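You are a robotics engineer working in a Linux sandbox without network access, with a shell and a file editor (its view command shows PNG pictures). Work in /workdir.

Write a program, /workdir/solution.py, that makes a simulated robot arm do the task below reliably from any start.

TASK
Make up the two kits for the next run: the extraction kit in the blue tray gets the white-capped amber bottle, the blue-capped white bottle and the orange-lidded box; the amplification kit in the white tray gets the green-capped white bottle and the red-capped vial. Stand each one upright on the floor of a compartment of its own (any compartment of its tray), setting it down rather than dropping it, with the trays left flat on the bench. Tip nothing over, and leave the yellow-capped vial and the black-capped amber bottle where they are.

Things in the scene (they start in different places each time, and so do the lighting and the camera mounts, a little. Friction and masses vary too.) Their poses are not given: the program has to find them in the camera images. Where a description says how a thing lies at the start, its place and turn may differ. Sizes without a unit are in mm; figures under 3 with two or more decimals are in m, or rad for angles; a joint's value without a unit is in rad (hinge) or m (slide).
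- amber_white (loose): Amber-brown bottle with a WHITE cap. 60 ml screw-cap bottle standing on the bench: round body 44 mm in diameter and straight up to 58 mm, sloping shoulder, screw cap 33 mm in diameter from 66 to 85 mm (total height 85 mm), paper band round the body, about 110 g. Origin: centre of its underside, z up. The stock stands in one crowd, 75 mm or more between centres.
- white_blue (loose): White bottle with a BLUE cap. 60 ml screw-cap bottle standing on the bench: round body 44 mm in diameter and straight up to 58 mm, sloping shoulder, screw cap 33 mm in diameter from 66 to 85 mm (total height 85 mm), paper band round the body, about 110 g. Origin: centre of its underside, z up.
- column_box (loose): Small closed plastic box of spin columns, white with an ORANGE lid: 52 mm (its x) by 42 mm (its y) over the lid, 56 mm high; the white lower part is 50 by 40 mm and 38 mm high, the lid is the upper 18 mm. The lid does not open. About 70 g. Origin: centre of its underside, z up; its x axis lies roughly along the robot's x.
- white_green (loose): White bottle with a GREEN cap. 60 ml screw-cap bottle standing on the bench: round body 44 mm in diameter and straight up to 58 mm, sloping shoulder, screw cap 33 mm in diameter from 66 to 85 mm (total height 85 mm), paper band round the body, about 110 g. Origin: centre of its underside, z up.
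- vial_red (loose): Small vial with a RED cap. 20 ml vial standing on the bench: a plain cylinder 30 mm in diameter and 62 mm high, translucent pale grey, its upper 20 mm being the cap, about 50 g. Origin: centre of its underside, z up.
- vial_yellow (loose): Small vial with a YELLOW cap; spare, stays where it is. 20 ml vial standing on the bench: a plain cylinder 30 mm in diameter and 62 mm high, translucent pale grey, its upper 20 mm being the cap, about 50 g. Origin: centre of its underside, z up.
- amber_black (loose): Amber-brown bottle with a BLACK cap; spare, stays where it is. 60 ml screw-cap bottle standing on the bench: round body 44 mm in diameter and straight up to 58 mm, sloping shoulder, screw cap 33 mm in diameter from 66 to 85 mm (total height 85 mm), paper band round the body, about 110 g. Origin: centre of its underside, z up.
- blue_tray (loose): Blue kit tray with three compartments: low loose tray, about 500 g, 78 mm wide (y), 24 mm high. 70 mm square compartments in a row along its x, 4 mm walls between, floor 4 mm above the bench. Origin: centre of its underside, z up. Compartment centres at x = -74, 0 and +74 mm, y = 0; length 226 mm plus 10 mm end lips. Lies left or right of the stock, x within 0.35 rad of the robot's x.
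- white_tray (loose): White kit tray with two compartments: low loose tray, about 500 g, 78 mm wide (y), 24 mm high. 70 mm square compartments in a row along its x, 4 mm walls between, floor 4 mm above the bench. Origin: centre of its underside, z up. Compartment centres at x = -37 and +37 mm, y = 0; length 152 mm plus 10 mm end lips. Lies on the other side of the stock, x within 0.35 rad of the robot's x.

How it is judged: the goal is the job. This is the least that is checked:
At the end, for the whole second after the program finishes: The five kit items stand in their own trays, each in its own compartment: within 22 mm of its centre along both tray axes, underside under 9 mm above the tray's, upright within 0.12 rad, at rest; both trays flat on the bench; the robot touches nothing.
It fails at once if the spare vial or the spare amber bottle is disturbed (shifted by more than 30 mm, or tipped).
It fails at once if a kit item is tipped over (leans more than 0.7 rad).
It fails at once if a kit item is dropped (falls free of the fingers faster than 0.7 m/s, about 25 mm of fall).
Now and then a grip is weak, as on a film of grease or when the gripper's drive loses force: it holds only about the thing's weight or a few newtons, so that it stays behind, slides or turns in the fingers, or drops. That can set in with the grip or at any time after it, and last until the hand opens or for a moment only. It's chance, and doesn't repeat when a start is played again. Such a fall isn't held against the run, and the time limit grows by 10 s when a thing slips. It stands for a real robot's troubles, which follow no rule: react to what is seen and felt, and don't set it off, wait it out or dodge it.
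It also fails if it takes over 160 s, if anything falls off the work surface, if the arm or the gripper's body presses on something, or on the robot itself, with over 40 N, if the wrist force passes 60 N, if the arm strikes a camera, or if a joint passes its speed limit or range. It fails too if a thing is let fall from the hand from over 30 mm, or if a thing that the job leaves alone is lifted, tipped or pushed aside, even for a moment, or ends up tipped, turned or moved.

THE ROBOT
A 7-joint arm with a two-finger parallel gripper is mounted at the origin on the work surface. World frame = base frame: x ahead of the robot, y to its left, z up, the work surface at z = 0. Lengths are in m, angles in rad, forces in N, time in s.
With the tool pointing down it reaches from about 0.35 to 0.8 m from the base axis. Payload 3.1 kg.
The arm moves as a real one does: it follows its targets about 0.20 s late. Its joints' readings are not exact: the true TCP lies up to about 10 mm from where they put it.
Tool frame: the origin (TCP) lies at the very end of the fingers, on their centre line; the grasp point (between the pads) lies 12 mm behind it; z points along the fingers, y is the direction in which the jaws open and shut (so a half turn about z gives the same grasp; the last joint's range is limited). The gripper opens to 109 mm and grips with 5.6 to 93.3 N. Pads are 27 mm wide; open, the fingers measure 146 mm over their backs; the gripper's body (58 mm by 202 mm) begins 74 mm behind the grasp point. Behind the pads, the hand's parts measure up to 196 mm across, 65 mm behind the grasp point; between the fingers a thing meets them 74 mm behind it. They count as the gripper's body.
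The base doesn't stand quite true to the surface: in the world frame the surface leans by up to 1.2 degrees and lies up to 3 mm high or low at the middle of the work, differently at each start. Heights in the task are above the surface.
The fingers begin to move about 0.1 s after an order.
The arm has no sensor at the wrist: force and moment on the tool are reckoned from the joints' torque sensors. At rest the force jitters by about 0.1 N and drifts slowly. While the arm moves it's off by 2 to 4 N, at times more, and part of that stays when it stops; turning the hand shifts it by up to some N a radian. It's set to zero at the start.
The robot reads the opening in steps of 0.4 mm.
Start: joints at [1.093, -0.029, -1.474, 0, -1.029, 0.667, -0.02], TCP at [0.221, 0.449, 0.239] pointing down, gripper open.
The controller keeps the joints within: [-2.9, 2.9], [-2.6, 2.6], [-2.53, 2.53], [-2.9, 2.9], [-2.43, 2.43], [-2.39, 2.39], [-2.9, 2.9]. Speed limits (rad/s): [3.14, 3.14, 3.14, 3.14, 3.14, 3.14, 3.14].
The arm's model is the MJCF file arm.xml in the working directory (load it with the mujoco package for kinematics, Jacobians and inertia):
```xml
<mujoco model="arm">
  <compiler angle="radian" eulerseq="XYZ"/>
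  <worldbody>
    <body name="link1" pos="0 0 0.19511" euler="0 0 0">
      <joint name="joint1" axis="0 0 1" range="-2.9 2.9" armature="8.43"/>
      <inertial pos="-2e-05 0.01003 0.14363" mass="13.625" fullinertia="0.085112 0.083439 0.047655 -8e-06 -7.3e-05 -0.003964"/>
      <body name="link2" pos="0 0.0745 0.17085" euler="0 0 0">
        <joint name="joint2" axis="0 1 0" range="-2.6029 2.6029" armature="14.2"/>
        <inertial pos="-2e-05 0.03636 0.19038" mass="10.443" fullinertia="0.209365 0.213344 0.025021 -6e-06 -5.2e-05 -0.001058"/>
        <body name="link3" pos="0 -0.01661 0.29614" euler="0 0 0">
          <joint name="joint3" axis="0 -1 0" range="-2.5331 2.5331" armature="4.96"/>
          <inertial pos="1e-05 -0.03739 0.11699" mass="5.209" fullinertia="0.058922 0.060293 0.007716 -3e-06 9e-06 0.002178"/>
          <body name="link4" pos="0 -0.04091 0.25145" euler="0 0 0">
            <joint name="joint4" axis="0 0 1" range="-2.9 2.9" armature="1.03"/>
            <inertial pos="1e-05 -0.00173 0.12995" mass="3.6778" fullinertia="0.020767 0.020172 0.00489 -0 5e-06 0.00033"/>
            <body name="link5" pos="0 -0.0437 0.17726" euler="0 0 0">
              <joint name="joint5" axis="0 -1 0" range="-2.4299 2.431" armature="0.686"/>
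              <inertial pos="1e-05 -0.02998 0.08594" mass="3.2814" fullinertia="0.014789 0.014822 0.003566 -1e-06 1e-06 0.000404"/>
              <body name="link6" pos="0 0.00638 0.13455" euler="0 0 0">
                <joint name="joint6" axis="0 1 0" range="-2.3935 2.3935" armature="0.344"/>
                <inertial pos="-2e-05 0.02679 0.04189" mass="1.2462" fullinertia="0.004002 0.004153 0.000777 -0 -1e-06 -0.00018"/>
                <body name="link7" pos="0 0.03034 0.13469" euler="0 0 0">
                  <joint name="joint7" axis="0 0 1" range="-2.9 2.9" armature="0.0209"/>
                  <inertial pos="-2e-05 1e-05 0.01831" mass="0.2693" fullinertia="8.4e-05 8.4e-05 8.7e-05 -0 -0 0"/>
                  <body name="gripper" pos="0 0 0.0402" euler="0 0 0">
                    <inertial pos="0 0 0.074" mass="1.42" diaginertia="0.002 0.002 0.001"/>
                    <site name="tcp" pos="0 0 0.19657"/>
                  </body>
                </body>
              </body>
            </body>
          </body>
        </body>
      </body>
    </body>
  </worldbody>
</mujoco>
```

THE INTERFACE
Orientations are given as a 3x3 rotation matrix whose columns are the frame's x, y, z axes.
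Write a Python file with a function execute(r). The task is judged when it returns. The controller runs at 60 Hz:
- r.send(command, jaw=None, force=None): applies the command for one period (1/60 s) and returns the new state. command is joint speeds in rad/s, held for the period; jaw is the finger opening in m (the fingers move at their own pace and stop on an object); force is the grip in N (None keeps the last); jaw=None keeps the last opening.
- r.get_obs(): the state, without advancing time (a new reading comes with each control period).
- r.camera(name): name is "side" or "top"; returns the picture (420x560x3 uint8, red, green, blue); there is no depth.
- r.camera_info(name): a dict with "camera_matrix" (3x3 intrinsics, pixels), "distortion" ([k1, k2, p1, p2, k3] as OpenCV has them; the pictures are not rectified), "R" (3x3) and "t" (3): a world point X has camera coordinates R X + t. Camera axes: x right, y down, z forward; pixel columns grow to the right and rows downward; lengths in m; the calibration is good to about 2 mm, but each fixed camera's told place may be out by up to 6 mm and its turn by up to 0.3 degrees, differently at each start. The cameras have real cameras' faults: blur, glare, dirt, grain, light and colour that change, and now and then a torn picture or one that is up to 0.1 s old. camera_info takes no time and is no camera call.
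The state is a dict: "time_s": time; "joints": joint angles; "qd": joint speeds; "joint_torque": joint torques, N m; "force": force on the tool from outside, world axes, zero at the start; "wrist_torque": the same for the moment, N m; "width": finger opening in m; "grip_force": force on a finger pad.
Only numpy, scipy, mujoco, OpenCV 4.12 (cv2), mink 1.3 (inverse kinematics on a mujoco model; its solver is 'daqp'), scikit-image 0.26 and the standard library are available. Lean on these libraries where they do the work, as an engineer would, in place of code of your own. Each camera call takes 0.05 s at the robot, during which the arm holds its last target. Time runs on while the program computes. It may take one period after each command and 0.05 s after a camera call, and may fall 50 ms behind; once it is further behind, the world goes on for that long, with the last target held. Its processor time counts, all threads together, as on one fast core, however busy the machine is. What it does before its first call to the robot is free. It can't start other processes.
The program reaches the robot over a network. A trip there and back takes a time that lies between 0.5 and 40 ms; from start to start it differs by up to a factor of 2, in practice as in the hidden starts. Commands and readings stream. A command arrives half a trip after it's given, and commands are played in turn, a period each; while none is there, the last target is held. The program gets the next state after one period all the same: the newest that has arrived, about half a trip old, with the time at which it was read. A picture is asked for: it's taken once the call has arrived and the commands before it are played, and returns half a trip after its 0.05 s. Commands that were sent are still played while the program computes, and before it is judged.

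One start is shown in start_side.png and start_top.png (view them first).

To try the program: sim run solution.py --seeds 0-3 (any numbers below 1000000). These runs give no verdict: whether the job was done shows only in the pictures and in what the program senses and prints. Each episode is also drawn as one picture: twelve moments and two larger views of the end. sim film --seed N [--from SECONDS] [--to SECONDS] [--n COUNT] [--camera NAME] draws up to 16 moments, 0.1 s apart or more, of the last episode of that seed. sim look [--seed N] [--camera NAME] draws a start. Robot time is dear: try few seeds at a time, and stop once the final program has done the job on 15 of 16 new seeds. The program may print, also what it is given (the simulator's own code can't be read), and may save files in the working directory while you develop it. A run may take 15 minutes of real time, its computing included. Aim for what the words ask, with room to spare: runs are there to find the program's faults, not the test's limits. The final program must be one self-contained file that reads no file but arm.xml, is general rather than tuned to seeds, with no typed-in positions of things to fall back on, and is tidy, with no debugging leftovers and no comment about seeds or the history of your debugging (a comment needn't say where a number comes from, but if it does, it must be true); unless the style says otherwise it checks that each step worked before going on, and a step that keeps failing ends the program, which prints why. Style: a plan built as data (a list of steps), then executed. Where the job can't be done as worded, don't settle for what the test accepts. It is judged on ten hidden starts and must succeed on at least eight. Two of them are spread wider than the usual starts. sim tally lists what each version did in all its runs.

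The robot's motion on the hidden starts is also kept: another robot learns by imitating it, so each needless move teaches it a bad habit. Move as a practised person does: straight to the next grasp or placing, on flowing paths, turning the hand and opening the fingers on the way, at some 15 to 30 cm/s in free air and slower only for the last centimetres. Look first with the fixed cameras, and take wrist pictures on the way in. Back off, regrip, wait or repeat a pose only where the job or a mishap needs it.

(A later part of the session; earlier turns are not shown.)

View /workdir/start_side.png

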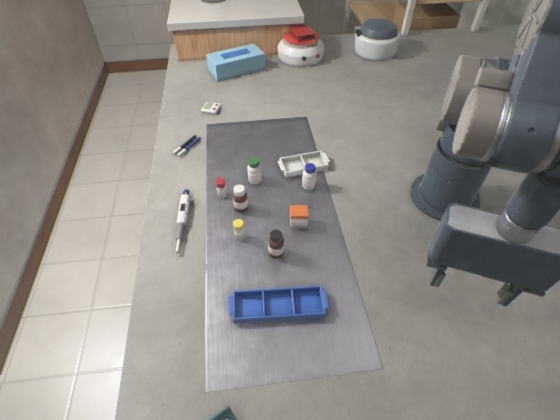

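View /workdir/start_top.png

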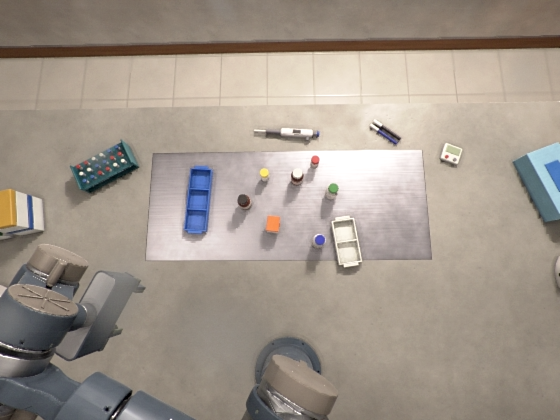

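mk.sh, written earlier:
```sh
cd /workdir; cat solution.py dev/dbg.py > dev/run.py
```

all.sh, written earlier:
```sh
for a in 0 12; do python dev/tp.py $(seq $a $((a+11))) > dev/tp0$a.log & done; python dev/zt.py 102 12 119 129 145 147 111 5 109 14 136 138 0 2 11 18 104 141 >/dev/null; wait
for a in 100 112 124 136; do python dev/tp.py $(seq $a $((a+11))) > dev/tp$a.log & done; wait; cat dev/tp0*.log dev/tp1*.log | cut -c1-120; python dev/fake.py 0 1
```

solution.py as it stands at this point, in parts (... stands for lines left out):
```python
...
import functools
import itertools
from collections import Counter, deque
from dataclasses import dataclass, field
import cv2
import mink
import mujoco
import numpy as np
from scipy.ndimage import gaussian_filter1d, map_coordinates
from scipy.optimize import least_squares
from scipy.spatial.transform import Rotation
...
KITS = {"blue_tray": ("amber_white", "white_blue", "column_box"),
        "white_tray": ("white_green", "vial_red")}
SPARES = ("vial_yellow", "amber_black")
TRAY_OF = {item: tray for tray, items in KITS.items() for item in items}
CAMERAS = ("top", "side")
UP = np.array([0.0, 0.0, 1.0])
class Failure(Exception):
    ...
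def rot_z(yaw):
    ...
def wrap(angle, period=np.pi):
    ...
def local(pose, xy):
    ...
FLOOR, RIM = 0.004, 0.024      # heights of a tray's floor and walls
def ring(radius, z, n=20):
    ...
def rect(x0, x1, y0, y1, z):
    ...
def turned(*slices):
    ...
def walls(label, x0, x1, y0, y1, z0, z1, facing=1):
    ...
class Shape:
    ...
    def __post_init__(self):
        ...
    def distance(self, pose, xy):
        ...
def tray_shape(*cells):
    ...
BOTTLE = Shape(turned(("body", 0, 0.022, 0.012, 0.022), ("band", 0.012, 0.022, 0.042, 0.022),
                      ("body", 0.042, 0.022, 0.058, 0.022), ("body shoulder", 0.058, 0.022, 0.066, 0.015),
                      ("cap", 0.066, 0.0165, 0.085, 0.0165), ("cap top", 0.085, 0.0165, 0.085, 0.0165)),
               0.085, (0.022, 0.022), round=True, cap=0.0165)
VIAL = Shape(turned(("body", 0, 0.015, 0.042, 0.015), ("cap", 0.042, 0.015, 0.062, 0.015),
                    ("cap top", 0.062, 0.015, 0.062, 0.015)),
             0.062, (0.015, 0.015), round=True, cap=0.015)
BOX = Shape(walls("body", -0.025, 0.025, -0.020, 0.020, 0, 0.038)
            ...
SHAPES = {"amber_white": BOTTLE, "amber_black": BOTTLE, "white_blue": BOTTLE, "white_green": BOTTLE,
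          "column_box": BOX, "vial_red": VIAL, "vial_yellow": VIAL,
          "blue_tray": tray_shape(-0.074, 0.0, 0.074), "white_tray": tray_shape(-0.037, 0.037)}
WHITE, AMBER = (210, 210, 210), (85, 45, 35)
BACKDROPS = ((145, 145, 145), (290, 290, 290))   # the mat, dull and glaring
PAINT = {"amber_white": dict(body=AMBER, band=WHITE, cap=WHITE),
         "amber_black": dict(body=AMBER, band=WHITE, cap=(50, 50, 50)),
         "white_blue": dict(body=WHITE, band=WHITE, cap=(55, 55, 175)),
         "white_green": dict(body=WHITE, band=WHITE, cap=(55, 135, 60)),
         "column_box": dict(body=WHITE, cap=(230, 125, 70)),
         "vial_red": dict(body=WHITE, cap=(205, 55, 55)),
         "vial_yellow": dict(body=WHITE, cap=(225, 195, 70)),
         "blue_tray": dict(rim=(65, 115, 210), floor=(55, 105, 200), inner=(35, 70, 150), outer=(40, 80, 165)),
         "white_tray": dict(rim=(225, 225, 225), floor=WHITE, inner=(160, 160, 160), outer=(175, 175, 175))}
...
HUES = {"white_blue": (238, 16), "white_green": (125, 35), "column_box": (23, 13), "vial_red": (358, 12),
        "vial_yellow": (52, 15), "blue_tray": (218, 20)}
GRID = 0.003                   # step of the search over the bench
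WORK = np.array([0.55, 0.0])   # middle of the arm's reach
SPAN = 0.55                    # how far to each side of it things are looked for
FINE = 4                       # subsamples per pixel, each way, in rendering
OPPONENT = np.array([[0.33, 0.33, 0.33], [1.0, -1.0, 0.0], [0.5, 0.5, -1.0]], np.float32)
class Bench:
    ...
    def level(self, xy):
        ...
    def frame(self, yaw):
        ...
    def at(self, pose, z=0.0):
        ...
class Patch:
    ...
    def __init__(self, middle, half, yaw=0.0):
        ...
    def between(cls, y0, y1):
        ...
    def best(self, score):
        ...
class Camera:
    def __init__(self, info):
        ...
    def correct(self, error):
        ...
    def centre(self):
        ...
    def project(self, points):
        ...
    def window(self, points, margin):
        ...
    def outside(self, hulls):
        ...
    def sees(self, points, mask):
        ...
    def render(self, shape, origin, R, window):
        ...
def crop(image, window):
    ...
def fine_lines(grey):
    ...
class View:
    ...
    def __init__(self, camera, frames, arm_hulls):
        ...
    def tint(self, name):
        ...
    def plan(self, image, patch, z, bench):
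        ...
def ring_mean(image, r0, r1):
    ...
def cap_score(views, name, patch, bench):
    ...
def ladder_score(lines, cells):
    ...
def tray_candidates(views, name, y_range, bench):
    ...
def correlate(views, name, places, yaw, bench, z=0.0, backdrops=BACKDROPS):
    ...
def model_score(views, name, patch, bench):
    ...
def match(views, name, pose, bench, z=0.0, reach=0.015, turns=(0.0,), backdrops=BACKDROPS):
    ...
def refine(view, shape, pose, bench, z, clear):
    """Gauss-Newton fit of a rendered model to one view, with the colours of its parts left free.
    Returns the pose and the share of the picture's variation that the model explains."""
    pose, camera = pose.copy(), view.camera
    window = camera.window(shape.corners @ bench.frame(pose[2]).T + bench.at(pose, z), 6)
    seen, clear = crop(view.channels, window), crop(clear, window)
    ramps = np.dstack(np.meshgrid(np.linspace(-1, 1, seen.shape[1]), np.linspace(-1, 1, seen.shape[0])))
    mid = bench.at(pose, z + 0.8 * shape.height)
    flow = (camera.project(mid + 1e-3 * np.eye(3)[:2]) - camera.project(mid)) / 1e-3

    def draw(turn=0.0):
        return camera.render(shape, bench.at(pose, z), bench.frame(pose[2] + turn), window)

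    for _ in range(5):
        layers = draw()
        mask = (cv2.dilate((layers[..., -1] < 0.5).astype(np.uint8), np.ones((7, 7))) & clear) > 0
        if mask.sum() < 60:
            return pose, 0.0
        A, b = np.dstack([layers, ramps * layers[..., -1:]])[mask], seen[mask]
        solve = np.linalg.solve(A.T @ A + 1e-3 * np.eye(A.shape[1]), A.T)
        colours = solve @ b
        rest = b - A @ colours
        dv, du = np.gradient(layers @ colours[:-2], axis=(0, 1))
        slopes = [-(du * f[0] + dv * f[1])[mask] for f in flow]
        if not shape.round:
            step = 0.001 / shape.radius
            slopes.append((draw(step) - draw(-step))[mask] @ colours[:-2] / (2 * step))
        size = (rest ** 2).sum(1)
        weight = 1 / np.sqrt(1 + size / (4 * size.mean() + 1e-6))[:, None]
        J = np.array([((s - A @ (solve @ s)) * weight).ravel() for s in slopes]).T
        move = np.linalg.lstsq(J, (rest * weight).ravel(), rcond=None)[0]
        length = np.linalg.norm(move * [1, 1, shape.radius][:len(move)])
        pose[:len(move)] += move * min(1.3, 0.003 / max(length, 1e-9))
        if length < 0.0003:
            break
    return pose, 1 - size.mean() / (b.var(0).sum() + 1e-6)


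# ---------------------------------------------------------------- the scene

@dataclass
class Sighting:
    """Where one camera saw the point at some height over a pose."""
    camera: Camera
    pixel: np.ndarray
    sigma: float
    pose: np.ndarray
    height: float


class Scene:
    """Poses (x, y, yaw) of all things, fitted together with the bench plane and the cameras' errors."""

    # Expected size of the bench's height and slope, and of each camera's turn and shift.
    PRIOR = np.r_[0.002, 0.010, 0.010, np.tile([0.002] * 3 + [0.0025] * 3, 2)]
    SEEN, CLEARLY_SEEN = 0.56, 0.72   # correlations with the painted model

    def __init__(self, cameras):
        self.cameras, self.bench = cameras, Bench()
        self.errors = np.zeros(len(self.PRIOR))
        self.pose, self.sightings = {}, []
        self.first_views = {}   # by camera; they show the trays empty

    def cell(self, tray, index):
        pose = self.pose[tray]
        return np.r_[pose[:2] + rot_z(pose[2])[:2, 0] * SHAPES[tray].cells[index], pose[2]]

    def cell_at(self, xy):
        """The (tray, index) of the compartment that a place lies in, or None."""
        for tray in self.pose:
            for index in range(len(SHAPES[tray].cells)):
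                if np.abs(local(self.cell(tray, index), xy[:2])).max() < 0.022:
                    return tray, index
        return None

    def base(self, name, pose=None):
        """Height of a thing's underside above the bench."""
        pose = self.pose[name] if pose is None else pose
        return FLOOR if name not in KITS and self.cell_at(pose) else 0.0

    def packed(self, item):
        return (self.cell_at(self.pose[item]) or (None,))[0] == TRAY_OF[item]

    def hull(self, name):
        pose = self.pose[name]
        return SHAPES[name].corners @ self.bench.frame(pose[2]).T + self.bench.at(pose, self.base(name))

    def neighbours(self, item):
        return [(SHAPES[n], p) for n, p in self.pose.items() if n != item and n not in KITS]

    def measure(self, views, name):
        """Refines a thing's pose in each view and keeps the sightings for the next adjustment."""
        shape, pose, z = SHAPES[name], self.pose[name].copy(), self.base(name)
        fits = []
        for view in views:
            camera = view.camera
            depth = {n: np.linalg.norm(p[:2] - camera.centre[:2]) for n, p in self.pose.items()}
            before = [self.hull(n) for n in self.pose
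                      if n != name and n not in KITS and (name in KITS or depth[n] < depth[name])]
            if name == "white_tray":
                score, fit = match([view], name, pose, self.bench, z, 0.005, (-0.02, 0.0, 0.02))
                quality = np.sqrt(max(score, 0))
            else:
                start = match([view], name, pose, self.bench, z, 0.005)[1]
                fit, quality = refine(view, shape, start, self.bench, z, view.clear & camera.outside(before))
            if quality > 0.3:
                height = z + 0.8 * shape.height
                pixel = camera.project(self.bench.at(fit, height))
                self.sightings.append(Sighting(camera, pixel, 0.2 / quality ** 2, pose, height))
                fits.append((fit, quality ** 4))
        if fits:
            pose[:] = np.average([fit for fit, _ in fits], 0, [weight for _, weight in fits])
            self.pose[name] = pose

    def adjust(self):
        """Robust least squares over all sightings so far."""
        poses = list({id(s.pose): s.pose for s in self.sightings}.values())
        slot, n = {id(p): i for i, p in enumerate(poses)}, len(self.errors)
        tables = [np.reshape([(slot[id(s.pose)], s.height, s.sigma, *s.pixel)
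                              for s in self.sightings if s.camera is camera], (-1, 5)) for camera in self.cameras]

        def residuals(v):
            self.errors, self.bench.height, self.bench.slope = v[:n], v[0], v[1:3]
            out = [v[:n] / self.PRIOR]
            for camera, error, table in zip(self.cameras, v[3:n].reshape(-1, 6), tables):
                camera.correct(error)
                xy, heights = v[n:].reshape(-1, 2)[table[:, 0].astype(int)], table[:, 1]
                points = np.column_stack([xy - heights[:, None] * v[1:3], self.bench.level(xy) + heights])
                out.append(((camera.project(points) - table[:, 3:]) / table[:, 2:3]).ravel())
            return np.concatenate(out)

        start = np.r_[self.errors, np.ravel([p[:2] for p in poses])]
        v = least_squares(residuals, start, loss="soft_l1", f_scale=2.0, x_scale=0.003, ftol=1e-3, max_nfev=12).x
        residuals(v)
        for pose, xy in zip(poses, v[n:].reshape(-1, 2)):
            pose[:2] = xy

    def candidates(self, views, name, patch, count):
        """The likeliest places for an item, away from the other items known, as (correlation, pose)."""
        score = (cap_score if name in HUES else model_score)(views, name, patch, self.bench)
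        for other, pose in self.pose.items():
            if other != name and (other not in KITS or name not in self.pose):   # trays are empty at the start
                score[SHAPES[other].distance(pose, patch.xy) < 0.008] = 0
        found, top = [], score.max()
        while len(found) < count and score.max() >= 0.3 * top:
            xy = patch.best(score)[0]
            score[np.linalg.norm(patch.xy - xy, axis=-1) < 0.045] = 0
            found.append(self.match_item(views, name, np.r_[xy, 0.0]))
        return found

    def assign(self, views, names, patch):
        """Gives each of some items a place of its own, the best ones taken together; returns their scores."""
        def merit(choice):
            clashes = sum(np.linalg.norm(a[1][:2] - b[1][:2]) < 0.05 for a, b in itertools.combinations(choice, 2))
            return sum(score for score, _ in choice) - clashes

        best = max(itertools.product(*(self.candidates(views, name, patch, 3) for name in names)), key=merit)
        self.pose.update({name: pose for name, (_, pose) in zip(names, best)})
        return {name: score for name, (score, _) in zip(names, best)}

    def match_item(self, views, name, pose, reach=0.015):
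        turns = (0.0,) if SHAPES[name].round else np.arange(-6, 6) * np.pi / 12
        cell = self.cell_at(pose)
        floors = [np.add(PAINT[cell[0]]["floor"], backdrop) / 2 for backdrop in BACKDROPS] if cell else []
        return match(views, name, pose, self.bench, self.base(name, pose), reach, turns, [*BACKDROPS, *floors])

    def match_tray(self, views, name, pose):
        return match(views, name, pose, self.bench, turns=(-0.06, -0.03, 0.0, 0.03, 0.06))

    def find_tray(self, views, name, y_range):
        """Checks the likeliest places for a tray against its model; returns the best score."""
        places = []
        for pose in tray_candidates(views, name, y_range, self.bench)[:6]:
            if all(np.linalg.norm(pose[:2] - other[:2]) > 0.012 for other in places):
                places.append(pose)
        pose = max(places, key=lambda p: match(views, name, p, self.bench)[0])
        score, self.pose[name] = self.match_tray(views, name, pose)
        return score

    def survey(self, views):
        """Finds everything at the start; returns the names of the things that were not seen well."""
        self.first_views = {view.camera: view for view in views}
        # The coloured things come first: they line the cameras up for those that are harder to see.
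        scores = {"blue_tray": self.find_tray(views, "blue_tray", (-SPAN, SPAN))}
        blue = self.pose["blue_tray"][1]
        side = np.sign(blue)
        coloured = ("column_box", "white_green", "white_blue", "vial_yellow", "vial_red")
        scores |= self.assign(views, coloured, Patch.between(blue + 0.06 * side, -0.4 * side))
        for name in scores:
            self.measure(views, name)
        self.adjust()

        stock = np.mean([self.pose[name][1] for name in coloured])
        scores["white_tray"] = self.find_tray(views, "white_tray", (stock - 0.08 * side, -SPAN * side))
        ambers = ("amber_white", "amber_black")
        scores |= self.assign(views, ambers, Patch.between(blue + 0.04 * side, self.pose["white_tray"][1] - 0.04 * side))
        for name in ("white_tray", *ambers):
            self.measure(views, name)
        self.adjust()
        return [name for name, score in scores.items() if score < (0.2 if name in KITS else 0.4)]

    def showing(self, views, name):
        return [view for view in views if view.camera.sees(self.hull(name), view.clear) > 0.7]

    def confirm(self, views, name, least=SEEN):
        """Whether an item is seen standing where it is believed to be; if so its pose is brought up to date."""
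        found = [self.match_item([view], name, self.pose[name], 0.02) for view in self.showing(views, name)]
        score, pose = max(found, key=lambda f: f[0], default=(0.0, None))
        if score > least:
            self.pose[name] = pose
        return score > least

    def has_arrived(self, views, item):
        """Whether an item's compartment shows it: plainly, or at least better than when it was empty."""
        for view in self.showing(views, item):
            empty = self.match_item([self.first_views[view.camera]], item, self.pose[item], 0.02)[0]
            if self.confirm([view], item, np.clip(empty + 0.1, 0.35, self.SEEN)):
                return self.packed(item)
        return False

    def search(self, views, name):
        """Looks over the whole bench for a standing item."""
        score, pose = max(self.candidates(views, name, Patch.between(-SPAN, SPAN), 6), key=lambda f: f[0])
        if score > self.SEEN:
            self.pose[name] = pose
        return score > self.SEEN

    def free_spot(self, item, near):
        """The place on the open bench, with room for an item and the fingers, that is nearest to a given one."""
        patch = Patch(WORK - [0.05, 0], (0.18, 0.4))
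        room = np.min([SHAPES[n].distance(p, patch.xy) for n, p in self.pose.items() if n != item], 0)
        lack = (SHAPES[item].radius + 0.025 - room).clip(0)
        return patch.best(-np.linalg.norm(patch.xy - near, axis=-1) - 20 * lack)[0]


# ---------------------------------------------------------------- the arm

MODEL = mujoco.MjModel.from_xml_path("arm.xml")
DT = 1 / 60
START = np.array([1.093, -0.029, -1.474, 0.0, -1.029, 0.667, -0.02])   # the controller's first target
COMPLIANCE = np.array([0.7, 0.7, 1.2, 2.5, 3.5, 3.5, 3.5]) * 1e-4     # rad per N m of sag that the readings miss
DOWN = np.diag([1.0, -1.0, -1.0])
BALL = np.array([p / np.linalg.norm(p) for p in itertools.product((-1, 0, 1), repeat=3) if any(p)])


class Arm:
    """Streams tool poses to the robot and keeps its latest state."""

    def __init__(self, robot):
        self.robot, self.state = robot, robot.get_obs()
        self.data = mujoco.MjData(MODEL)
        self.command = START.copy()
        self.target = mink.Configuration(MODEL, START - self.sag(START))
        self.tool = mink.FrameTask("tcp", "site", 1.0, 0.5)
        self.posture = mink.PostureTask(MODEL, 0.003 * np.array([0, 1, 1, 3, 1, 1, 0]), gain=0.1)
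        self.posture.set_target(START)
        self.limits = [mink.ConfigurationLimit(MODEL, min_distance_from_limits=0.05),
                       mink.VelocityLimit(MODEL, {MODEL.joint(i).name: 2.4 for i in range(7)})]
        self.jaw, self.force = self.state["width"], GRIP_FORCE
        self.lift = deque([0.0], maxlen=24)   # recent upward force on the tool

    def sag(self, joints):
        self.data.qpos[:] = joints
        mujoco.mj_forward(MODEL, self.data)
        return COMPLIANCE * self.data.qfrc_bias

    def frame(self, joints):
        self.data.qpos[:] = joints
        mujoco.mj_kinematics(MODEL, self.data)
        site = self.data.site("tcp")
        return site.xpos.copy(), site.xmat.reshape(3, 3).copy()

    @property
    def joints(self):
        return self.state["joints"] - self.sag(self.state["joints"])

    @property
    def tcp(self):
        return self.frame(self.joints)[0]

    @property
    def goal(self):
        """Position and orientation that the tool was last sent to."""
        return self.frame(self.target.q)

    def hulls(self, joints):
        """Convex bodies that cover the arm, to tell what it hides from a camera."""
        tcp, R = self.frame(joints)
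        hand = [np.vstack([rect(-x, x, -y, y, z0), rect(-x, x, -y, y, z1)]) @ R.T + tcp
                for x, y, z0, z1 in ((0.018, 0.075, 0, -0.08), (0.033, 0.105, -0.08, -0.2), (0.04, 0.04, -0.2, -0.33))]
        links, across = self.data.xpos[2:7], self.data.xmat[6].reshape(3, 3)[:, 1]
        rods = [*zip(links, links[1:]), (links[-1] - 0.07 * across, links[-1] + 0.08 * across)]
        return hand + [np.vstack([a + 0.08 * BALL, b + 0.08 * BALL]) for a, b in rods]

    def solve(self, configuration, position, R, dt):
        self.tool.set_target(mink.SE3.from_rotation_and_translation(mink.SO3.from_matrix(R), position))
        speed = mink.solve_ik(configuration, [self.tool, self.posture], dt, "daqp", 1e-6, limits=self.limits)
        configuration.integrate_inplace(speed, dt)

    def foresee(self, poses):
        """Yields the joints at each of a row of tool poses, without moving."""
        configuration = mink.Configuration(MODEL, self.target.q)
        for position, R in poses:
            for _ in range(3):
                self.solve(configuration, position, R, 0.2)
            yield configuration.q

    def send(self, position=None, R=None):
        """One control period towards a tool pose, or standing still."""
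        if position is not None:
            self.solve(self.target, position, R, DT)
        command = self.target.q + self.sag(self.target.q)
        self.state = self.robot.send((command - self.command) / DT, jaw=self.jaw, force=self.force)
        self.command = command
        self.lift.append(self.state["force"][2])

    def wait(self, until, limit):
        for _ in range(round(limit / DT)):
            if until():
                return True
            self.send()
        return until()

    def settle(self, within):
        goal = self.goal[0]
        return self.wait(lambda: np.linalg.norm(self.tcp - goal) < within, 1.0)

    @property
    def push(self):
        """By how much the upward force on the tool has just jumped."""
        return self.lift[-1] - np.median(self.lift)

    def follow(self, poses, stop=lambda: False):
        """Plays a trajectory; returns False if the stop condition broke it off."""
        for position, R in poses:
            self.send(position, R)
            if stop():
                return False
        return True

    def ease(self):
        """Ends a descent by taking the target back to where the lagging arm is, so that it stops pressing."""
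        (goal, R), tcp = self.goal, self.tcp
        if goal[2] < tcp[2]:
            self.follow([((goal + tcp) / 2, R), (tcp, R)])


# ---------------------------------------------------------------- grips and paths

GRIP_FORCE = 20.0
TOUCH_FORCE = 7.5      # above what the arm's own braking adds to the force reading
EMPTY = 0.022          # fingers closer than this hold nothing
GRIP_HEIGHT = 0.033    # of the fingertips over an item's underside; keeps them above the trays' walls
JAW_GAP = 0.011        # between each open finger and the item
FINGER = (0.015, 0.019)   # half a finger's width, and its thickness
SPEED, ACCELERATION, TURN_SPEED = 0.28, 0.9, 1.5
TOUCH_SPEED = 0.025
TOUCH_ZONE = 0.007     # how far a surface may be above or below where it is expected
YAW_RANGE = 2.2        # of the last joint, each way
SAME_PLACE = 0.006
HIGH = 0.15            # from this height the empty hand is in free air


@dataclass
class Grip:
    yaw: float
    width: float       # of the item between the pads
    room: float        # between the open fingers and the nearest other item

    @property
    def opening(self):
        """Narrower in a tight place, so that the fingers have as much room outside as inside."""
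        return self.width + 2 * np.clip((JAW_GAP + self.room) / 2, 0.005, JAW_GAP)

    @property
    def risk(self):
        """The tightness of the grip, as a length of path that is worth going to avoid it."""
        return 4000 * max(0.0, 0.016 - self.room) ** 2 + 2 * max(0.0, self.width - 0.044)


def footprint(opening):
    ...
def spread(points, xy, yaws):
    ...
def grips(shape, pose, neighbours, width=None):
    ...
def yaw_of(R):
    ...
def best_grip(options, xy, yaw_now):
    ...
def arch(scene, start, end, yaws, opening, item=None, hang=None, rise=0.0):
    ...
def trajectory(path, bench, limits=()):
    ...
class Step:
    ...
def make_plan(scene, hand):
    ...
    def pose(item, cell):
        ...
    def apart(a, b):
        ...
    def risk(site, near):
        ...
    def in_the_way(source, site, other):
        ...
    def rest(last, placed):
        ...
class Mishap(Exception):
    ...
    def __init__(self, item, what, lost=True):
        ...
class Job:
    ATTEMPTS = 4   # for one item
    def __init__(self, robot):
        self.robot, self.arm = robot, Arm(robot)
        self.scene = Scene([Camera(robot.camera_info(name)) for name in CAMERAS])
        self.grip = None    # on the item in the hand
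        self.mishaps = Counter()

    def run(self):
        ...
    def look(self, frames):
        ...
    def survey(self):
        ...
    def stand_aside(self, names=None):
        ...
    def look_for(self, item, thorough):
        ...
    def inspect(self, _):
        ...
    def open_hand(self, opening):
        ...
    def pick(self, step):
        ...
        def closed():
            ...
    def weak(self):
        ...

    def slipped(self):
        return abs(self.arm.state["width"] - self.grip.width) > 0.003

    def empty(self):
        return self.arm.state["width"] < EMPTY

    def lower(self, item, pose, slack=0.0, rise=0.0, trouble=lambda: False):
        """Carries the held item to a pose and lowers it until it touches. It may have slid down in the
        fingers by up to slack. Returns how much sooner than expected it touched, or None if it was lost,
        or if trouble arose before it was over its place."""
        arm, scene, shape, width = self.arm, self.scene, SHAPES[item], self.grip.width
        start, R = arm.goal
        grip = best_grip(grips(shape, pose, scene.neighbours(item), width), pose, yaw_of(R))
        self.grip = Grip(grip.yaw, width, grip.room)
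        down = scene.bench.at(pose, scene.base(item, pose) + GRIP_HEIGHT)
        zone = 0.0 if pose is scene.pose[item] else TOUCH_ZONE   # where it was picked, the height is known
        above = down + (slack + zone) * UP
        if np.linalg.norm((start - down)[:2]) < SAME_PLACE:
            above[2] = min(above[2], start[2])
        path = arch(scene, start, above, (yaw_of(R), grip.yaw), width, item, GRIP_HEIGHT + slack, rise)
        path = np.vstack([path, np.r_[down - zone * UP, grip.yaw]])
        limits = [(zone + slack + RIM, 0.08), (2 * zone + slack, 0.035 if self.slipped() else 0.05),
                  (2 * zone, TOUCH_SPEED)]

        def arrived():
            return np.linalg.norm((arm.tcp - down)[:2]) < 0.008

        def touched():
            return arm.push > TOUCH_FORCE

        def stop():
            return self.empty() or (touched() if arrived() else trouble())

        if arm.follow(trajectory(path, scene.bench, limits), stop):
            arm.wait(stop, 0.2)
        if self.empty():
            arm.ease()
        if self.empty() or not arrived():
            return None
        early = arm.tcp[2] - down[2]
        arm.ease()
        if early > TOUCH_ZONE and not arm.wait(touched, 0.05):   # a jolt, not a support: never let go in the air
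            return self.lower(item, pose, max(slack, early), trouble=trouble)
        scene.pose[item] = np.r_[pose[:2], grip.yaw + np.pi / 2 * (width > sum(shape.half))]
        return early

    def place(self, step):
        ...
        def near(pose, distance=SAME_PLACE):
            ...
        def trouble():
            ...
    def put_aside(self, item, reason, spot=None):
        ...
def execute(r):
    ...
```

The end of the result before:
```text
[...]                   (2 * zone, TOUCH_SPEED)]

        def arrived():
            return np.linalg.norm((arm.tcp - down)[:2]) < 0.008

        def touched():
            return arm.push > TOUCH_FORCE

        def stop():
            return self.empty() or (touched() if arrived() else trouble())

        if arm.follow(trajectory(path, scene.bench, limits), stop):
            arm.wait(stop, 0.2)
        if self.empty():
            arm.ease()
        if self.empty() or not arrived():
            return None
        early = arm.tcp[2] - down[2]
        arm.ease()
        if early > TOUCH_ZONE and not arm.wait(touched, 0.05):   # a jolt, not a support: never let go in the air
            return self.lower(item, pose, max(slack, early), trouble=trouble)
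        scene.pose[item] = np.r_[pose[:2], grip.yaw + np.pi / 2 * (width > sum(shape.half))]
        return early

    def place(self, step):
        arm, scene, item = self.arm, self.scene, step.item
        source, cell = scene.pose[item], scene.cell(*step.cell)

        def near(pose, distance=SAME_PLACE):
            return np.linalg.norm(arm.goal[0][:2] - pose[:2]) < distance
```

```bash
cd /workdir && sed -n 1100,1200p solution.py; wc -l solution.py; cat dev/mk.sh; sim tally
```

```text
            return np.linalg.norm(arm.goal[0][:2] - pose[:2]) < distance

        def trouble():
            """A weak grip ends the trip, unless the compartment is about the nearest place to set down."""
            return self.slipped() or (self.weak() and (near(source) or not near(cell, 0.09)))

        early = self.lower(item, cell, rise=0.035, trouble=trouble)
        if early is None and not near(source):
            arm.wait(lambda: not self.weak(), 0.15)   # the lagging arm is still braking
            if not trouble():
                early = self.lower(item, cell, slack=0.015, trouble=trouble)
        if early is None:
            self.put_aside(item, "the grip gave way", source if near(source) else None)
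        if early > RIM - FLOOR - 0.005:   # it may stand on a wall
            self.put_aside(item, "it touched down too high")
        self.open_hand(self.grip.opening)

    def put_aside(self, item, reason, spot=None):
        """Gets an item that is no longer held properly out of the hand, on a given spot or else on the
        nearest open bench, and reports the mishap."""
        arm, scene, shape, early = self.arm, self.scene, SHAPES[item], None
        if self.slipped():
            arm.wait(self.empty, 0.15)
        if not self.empty():
            here, R = arm.goal
            if spot is None:
                spot = np.r_[scene.free_spot(item, here[:2]), yaw_of(R) + np.pi / 2 * (self.grip.width > sum(shape.half))]
            early = self.lower(item, spot, slack=shape.height - GRIP_HEIGHT if self.slipped() else 0.025)
        stood_well = early is not None and early < 0.012 and not self.slipped()
        self.open_hand(self.grip.opening)
        raise Mishap(item, reason, lost=not stood_well)


def execute(r):
    try:
        Job(r).run()
    except Failure as failure:
        print(f"Stopped: {failure}")
    else:
        print("Both kits are made up.")
1139 solution.py
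cd /workdir; cat solution.py dev/dbg.py > dev/run.py
version 1, dev/capture.py: 4 runs, on seeds 0-3; peak wrist force 1 N, highest fall 0 mm, largest shift of a thing to be left alone 0 mm
version 2, dev/capture.py: 68 runs, on seeds 4-23,100-147; peak wrist force 1 N, highest fall 0 mm, largest shift of a thing to be left alone 0 mm
version 3, dev/ident.py: 1 runs, on seeds 0; peak wrist force 35 N, highest fall 0 mm, largest shift of a thing to be left alone 0 mm
version 4, dev/touch.py: 6 runs, on seeds 0-5; peak wrist force 16 N, highest fall 0 mm, largest shift of a thing to be left alone 0 mm
version 5, dev/dirs.py: 2 runs, on seeds 0-1; peak wrist force 2 N, highest fall 0 mm, largest shift of a thing to be left alone 0 mm
version 6, dev/run.py: 4 runs, on seeds 0-3; peak wrist force 23 N, highest fall 0 mm, largest shift of a thing to be left alone 0 mm
version 7, dev/run.py: 8 runs, on seeds 4-11; peak wrist force 31 N, highest fall 0 mm, largest shift of a thing to be left alone 0 mm
version 8, dev/run.py: 8 runs, on seeds 200-207; peak wrist force 24 N, highest fall 0 mm, largest shift of a thing to be left alone 0 mm
version 9, dev/drop.py: 4 runs, on seeds 202-205; peak wrist force 62 N, highest fall 56 mm, largest shift of a thing to be left alone 0 mm
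version 10, dev/drop.py: 4 runs, on seeds 203-206; peak wrist force 33 N, highest fall 54 mm, largest shift of a thing to be left alone 0 mm
The program as it stands hasn't run.
```

```bash
cd /workdir && cp solution.py dev/sol_before_tidy.py && python - <<'E'
s=open('solution.py').read()
def rep(a,b):
    global s
    assert s.count(a)==1,(a,s.count(a))
    s=s.replace(a,b)
rep('''        scores |= self.assign(views, ambers, Patch.between(blue + 0.04 * side, self.pose["white_tray"][1] - 0.04 * side))
''','''        white = self.pose["white_tray"][1]
        scores |= self.assign(views, ambers, Patch.between(blue + 0.04 * side, white - 0.04 * side))
''')
rep('''        self.scene = Scene([Camera(robot.camera_info(name)) for name in CAMERAS])
        self.grip = None    # on the item in the hand
''','''        self.scene = None
        self.grip = None    # on the item in the hand
''')
rep('''self.jaw, self.force = self.state["width"], GRIP_FORCE''','''self.jaw = self.state["width"]''')
rep('''force=self.force)''','''force=GRIP_FORCE)''')
rep('''    @property
    def risk(self):
''','''    def item_yaw(self, shape):
        """The turn of the held item: the fingers span either its short side or its long one."""
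        return self.yaw + np.pi / 2 * (self.width > sum(shape.half))

    @property
    def risk(self):
''')
rep('''np.r_[pose[:2], grip.yaw + np.pi / 2 * (width > sum(shape.half))]''','''np.r_[pose[:2], self.grip.item_yaw(shape)]''')
rep('''            here, R = arm.goal
            if spot is None:
                spot = np.r_[scene.free_spot(item, here[:2]), yaw_of(R) + np.pi / 2 * (self.grip.width > sum(shape.half))]
''','''            if spot is None:
                here, R = arm.goal
                self.grip.yaw = yaw_of(R)
                spot = np.r_[scene.free_spot(item, here[:2]), self.grip.item_yaw(shape)]
''')
rep('''def lower(self, item, pose, slack=0.0, rise=0.0, trouble=lambda: False):''','''def lower(self, item, pose, slack=0.0, rise=0.0, trouble=lambda: False, retries=2):''')
rep('''        if early > TOUCH_ZONE and not arm.wait(touched, 0.05):   # a jolt, not a support: never let go in the air
            return self.lower(item, pose, max(slack, early), trouble=trouble)
''','''        if retries and early > TOUCH_ZONE and not arm.wait(touched, 0.05):   # a jolt, not a support
            return self.lower(item, pose, max(slack, early), trouble=trouble, retries=retries - 1)
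''')
open('solution.py','w').write(s)
E
awk 'length>120{print FILENAME": "FNR}' solution.py; python -m pyflakes solution.py 2>&1 | head; sh dev/mk.sh; python dev/fake.py 0 5 101 2>&1 | tail -20
```

```text
solution.py:14:1: 'scipy.spatial.transform.Rotation' imported but unused
0 T 26.1 vmax 1.76 rooms [60, 99, 91, 99, 16, 17, 83, 36, 42, 17] slow [2.72] zmax 0.147 q7 2.2
5 T 29.3 vmax 2.03 rooms [89, 99, 18, 99, 15, 17, 33, 24, 19, 23] slow [3.01] zmax 0.148 q7 1.9
101 T 26.3 vmax 1.07 rooms [20, 43, 25, 26, 41, 99, 38, 44, 99, 37] slow [3.3] zmax 0.156 q7 1.2
```

```bash
cd /workdir && sed -i '/^from scipy.spatial.transform import Rotation$/d' solution.py && python -m pyflakes solution.py; sim run solution.py --seeds 300-307
```

```text
seed 300: ran (31.04 s, 0.8 s of it while the program computed)
  peaks (forces smoothed over 0.04 s; joint_speed as a share of its limit): {'wrist_N': 20.72, 'joint_speed': 0.32}
  printed:
    Both kits are made up.
seed 301: ran (32.15 s, 0.85 s of it while the program computed)
  peaks (forces smoothed over 0.04 s; joint_speed as a share of its limit): {'wrist_N': 18.63, 'joint_speed': 0.29}
  printed:
    place went wrong, amber_white: the grip gave way
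    pick went wrong, column_box: the fingers closed to 54 mm
    Stopped: white_blue is not seen standing anywhere
seed 302: ran (28.92 s, 0.93 s of it while the program computed)
  peaks (forces smoothed over 0.04 s; joint_speed as a share of its limit): {'wrist_N': 19.0, 'joint_speed': 0.24}
  printed:
    Both kits are made up.
seed 303: ran (28.37 s, 0.61 s of it while the program computed)
  peaks (forces smoothed over 0.04 s; joint_speed as a share of its limit): {'wrist_N': 18.36, 'joint_speed': 0.3}
  printed:
    Both kits are made up.
seed 304: ran (30.82 s, 0.62 s of it while the program computed)
  peaks (forces smoothed over 0.04 s; joint_speed as a share of its limit): {'wrist_N': 34.6, 'joint_speed': 0.23}
  printed:
    Both kits are made up.
seed 305: ran (34.6 s, 1.05 s of it while the program computed)
  peaks (forces smoothed over 0.04 s; joint_speed as a share of its limit): {'wrist_N': 18.18, 'joint_speed': 0.32}
  printed:
    inspect went wrong, amber_white: it is not seen standing in its compartment
    Both kits are made up.
seed 306: ran (31.16 s, 1.03 s of it while the program computed)
  peaks (forces smoothed over 0.04 s; joint_speed as a share of its limit): {'wrist_N': 21.97, 'joint_speed': 0.24}
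  printed:
    Both kits are made up.
seed 307: ran (29.5 s, 0.56 s of it while the program computed)
  peaks (forces smoothed over 0.04 s; joint_speed as a share of its limit): {'wrist_N': 21.39, 'joint_speed': 0.25}
  printed:
    Both kits are made up.
seed 300 drawn, picture: /workdir/pics/film_117_300.png
seed 301 drawn, picture: /workdir/pics/film_117_301.png
seed 302 drawn, picture: /workdir/pics/film_117_302.png
seed 303 drawn, picture: /workdir/pics/film_117_303.png
seed 304 drawn, picture: /workdir/pics/film_117_304.png
seed 305 drawn, picture: /workdir/pics/film_117_305.png
seed 306 drawn, picture: /workdir/pics/film_117_306.png
seed 307 drawn, picture: /workdir/pics/film_117_307.png
8 run
```

View /workdir/pics/film_117_301.png

View /workdir/pics/film_117_305.png

```bash
cd /workdir && cat dev/dbg.py; cat dev/lg.py; cat dev/all.sh; ls dev data | head -120
```

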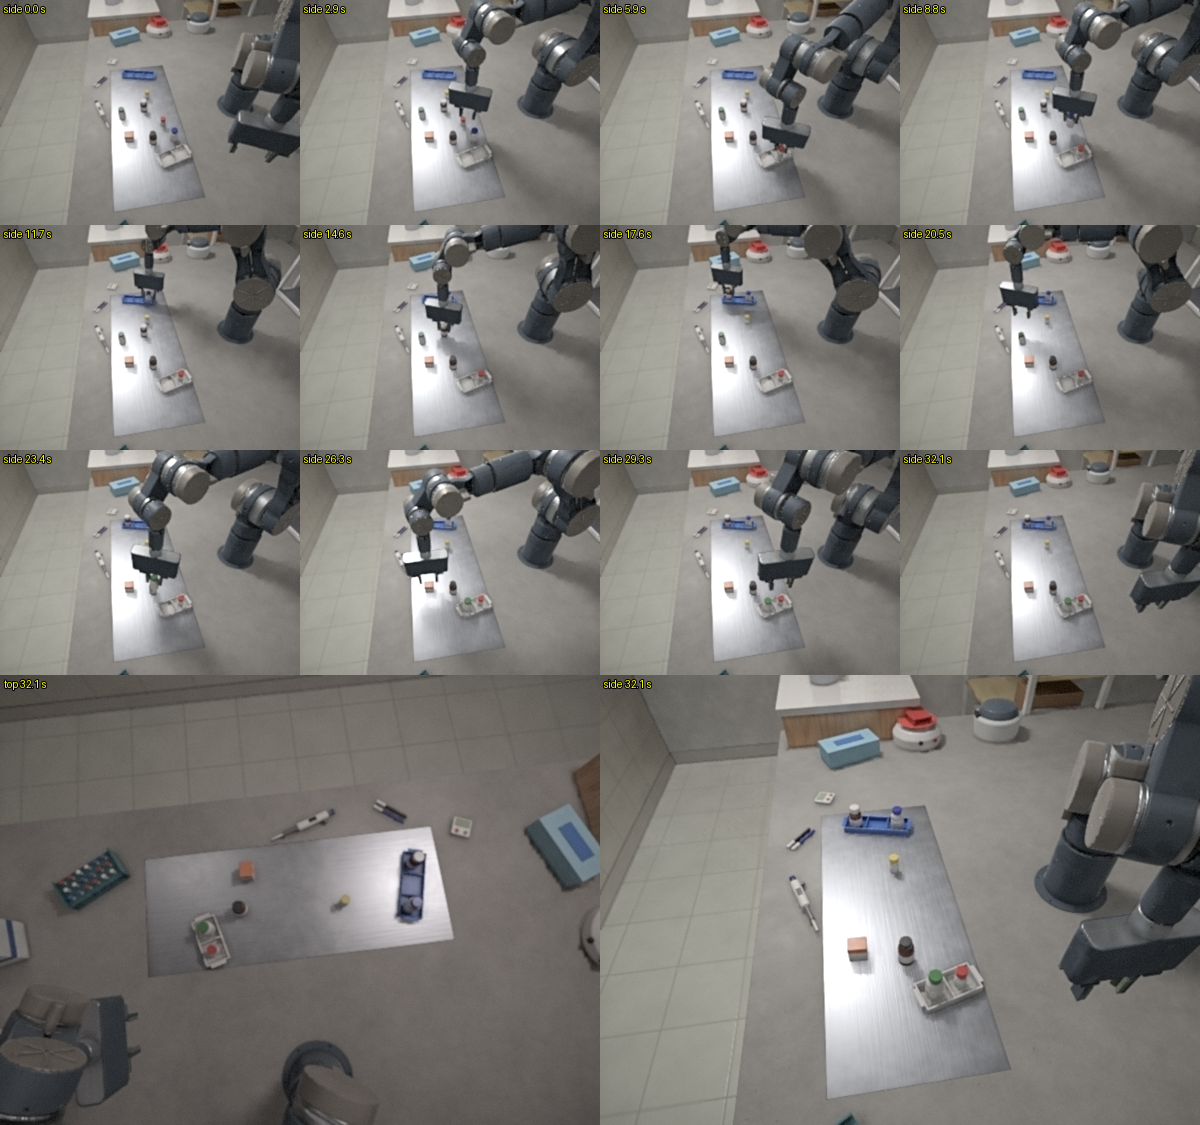

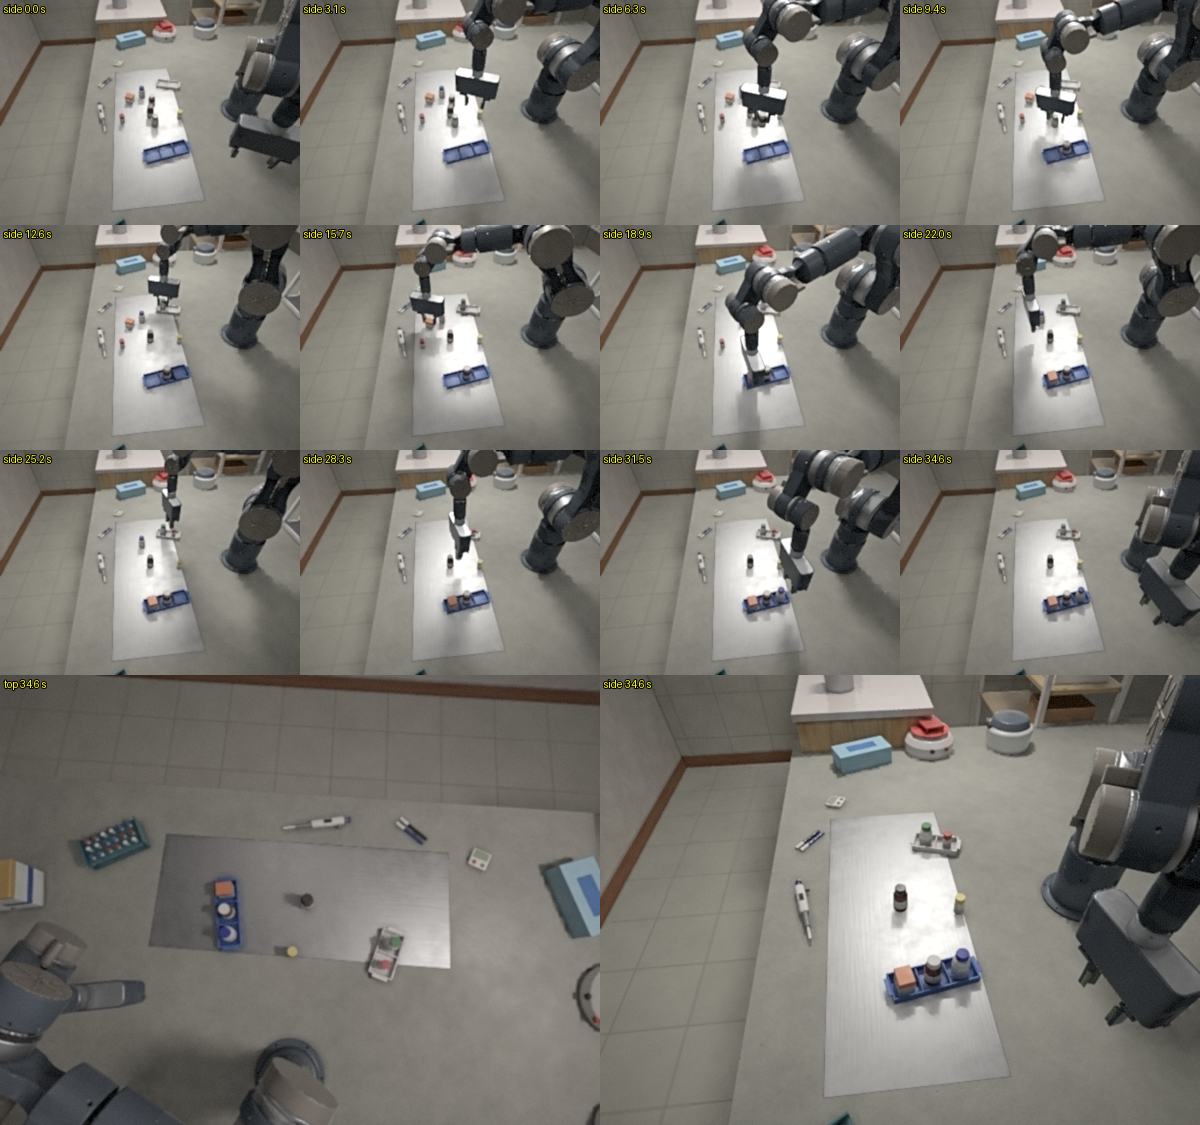

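```text

# ---- development logging
import pickle as _pk, time as _tm
_execute=execute
class _Rec:
    def __init__(s,r): s.r=r;s.log=[];s.pics=[];s.ev=[]
    def send(s,c,jaw=None,force=None):
        o=s.r.send(c,jaw=jaw,force=force);s.log.append((np.array(c),jaw,o));return o
    def get_obs(s): return s.r.get_obs()
    def camera(s,n):
        im=s.r.camera(n);s.pics.append((n,s.r.get_obs(),im));return im
    def camera_info(s,n): return s.r.camera_info(n)
def _wrap(cls,name,show):
    f=getattr(cls,name)
    def g(self,*a,**k):
        out=f(self,*a,**k);show(self,a,out);return out
    setattr(cls,name,g)
_R=[None]
def _t(): return round(_R[0].get_obs()['time_s'],1)
_wrap(Job,'pick',lambda s,a,o:print(_t(),'pick',a[0].item,s.scene.pose[a[0].item][:2].round(3),f"w={s.grip.width*1e3:.1f} room={s.grip.room*1e3:.0f} F={s.arm.state['grip_force']:.1f} yaw={s.grip.yaw:.2f}",end=' | '))
_wrap(Job,'lower',lambda s,a,o:print(_t(),'lower',a[1][:2].round(3),f'room={s.grip.room*1e3:.0f} yaw={s.grip.yaw:.2f} early',None if o is None else round(o*1e3,1)))
_c=Scene.confirm
def _conf(s,views,name,*a):
    sc=[round(float(s.match_item([v],name,s.pose[name],.02)[0]),2) for v in s.showing(views,name)]
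    p0=s.pose[name].copy();ok=_c(s,views,name,*a);print('  seen',name,sc,((s.pose[name]-p0)*[1e3,1e3,1]).round(1),end=';');return ok
Scene.confirm=_conf
def execute(r):
    R=_R[0]=_Rec(r)
    try: _execute(R)
    finally:
        n=int(r.camera_info('top')['t'][0]*1e7)%100000
        g=np.array([[o['time_s'],o['grip_force'],o['width']] for c,j,o in R.log if j==0]);w=(g[:,1]<12)&(g[:,2]>.022)&(np.roll(g[:,1],1)>=12)&(g[:,0]-np.roll(g[:,0],1)<.1)
        print('dips',[(round(float(g[i,0]),1),round(float(g[i:i+12,1].min()),1)) for i in np.flatnonzero(w)])
        print('id',n,'t',_t())
        _pk.dump(dict(log=R.log,pics=R.pics,info={c:r.camera_info(c) for c in CAMERAS}),open(f'/workdir/data/run_{n}.pkl','wb'))
import sys,pickle; sys.path[:0]=['.','dev']
from solution import *; from plot import plot
d=pickle.load(open(f'data/run_{sys.argv[1]}.pkl','rb'));L=d['log']
if len(sys.argv)>2: L=[l for l in L if float(sys.argv[2])<l[2]['time_s']<float(sys.argv[3])]
class R:
    get_obs=lambda s:L[0][2]
A=Arm(R());O=[l[2] for l in L];t=np.array([o['time_s'] for o in O]);p=np.array([A.frame(o['joints']-A.sag(o['joints']))[0] for o in O])
plot(t,[('xy',p[:,:2]),('z',p[:,2]),('v',np.linalg.norm(np.gradient(p,t,axis=0),axis=1)),('F',[o['force'] for o in O]),('w',[[o['width']*1e3,l[1]*1e3] for o,l in zip(O,L)]),('grip',[o['grip_force'] for o in O])],'pics/an.png')
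for a in 0 12; do python dev/tp.py $(seq $a $((a+11))) > dev/tp0$a.log & done; python dev/zt.py 102 12 119 129 145 147 111 5 109 14 136 138 0 2 11 18 104 141 >/dev/null; wait
for a in 100 112 124 136; do python dev/tp.py $(seq $a $((a+11))) > dev/tp$a.log & done; wait; cat dev/tp0*.log dev/tp1*.log | cut -c1-120; python dev/fake.py 0 1
data:
dir_270784.pkl
dir_549376.pkl
ident.pkl
reg.pkl
run_23407.pkl
run_31847.pkl
run_46501.pkl
run_50989.pkl
run_54774.pkl
run_59139.pkl
run_90690.pkl
run_97494.pkl
s0.pkl
s1.pkl
s10.pkl
s100.pkl
s101.pkl
s102.pkl
s103.pkl
s104.pkl
s105.pkl
s106.pkl
s107.pkl
s108.pkl
s109.pkl
s11.pkl
s110.pkl
s111.pkl
s112.pkl
s113.pkl
s114.pkl
s115.pkl
s116.pkl
s117.pkl
s118.pkl
s119.pkl
s12.pkl
s120.pkl
s121.pkl
s122.pkl
s123.pkl
s124.pkl
s125.pkl
s126.pkl
s127.pkl
s128.pkl
s129.pkl
s13.pkl
s130.pkl
s131.pkl
s132.pkl
s133.pkl
s134.pkl
s135.pkl
s136.pkl
s137.pkl
s138.pkl
s139.pkl
s14.pkl
s140.pkl
s141.pkl
s142.pkl
s143.pkl
s144.pkl
s145.pkl
s146.pkl
s147.pkl
s15.pkl
s16.pkl
s17.pkl
s18.pkl
s19.pkl
s2.pkl
s20.pkl
s21.pkl
s22.pkl
s23.pkl
s3.pkl
s4.pkl
s5.pkl
s6.pkl
s7.pkl
s8.pkl
s9.pkl
td.pkl
touch_12800.pkl
touch_663808.pkl
touch_681792.pkl
touch_732288.pkl
touch_909312.pkl
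touch_935360.pkl

dev:
a.py
all.sh
an.py
b.py
cap.log
capture.py
dbg.py
dirs.py
drop.py
fake.py
fin.py
hand.py
harness.py
hd.py
ident.py
lg.py
mk.sh
mont.py
p1.py
percep.py
plot.py
r1.log
reg.py
ren.py
run.py
sol_before_tidy.py
```

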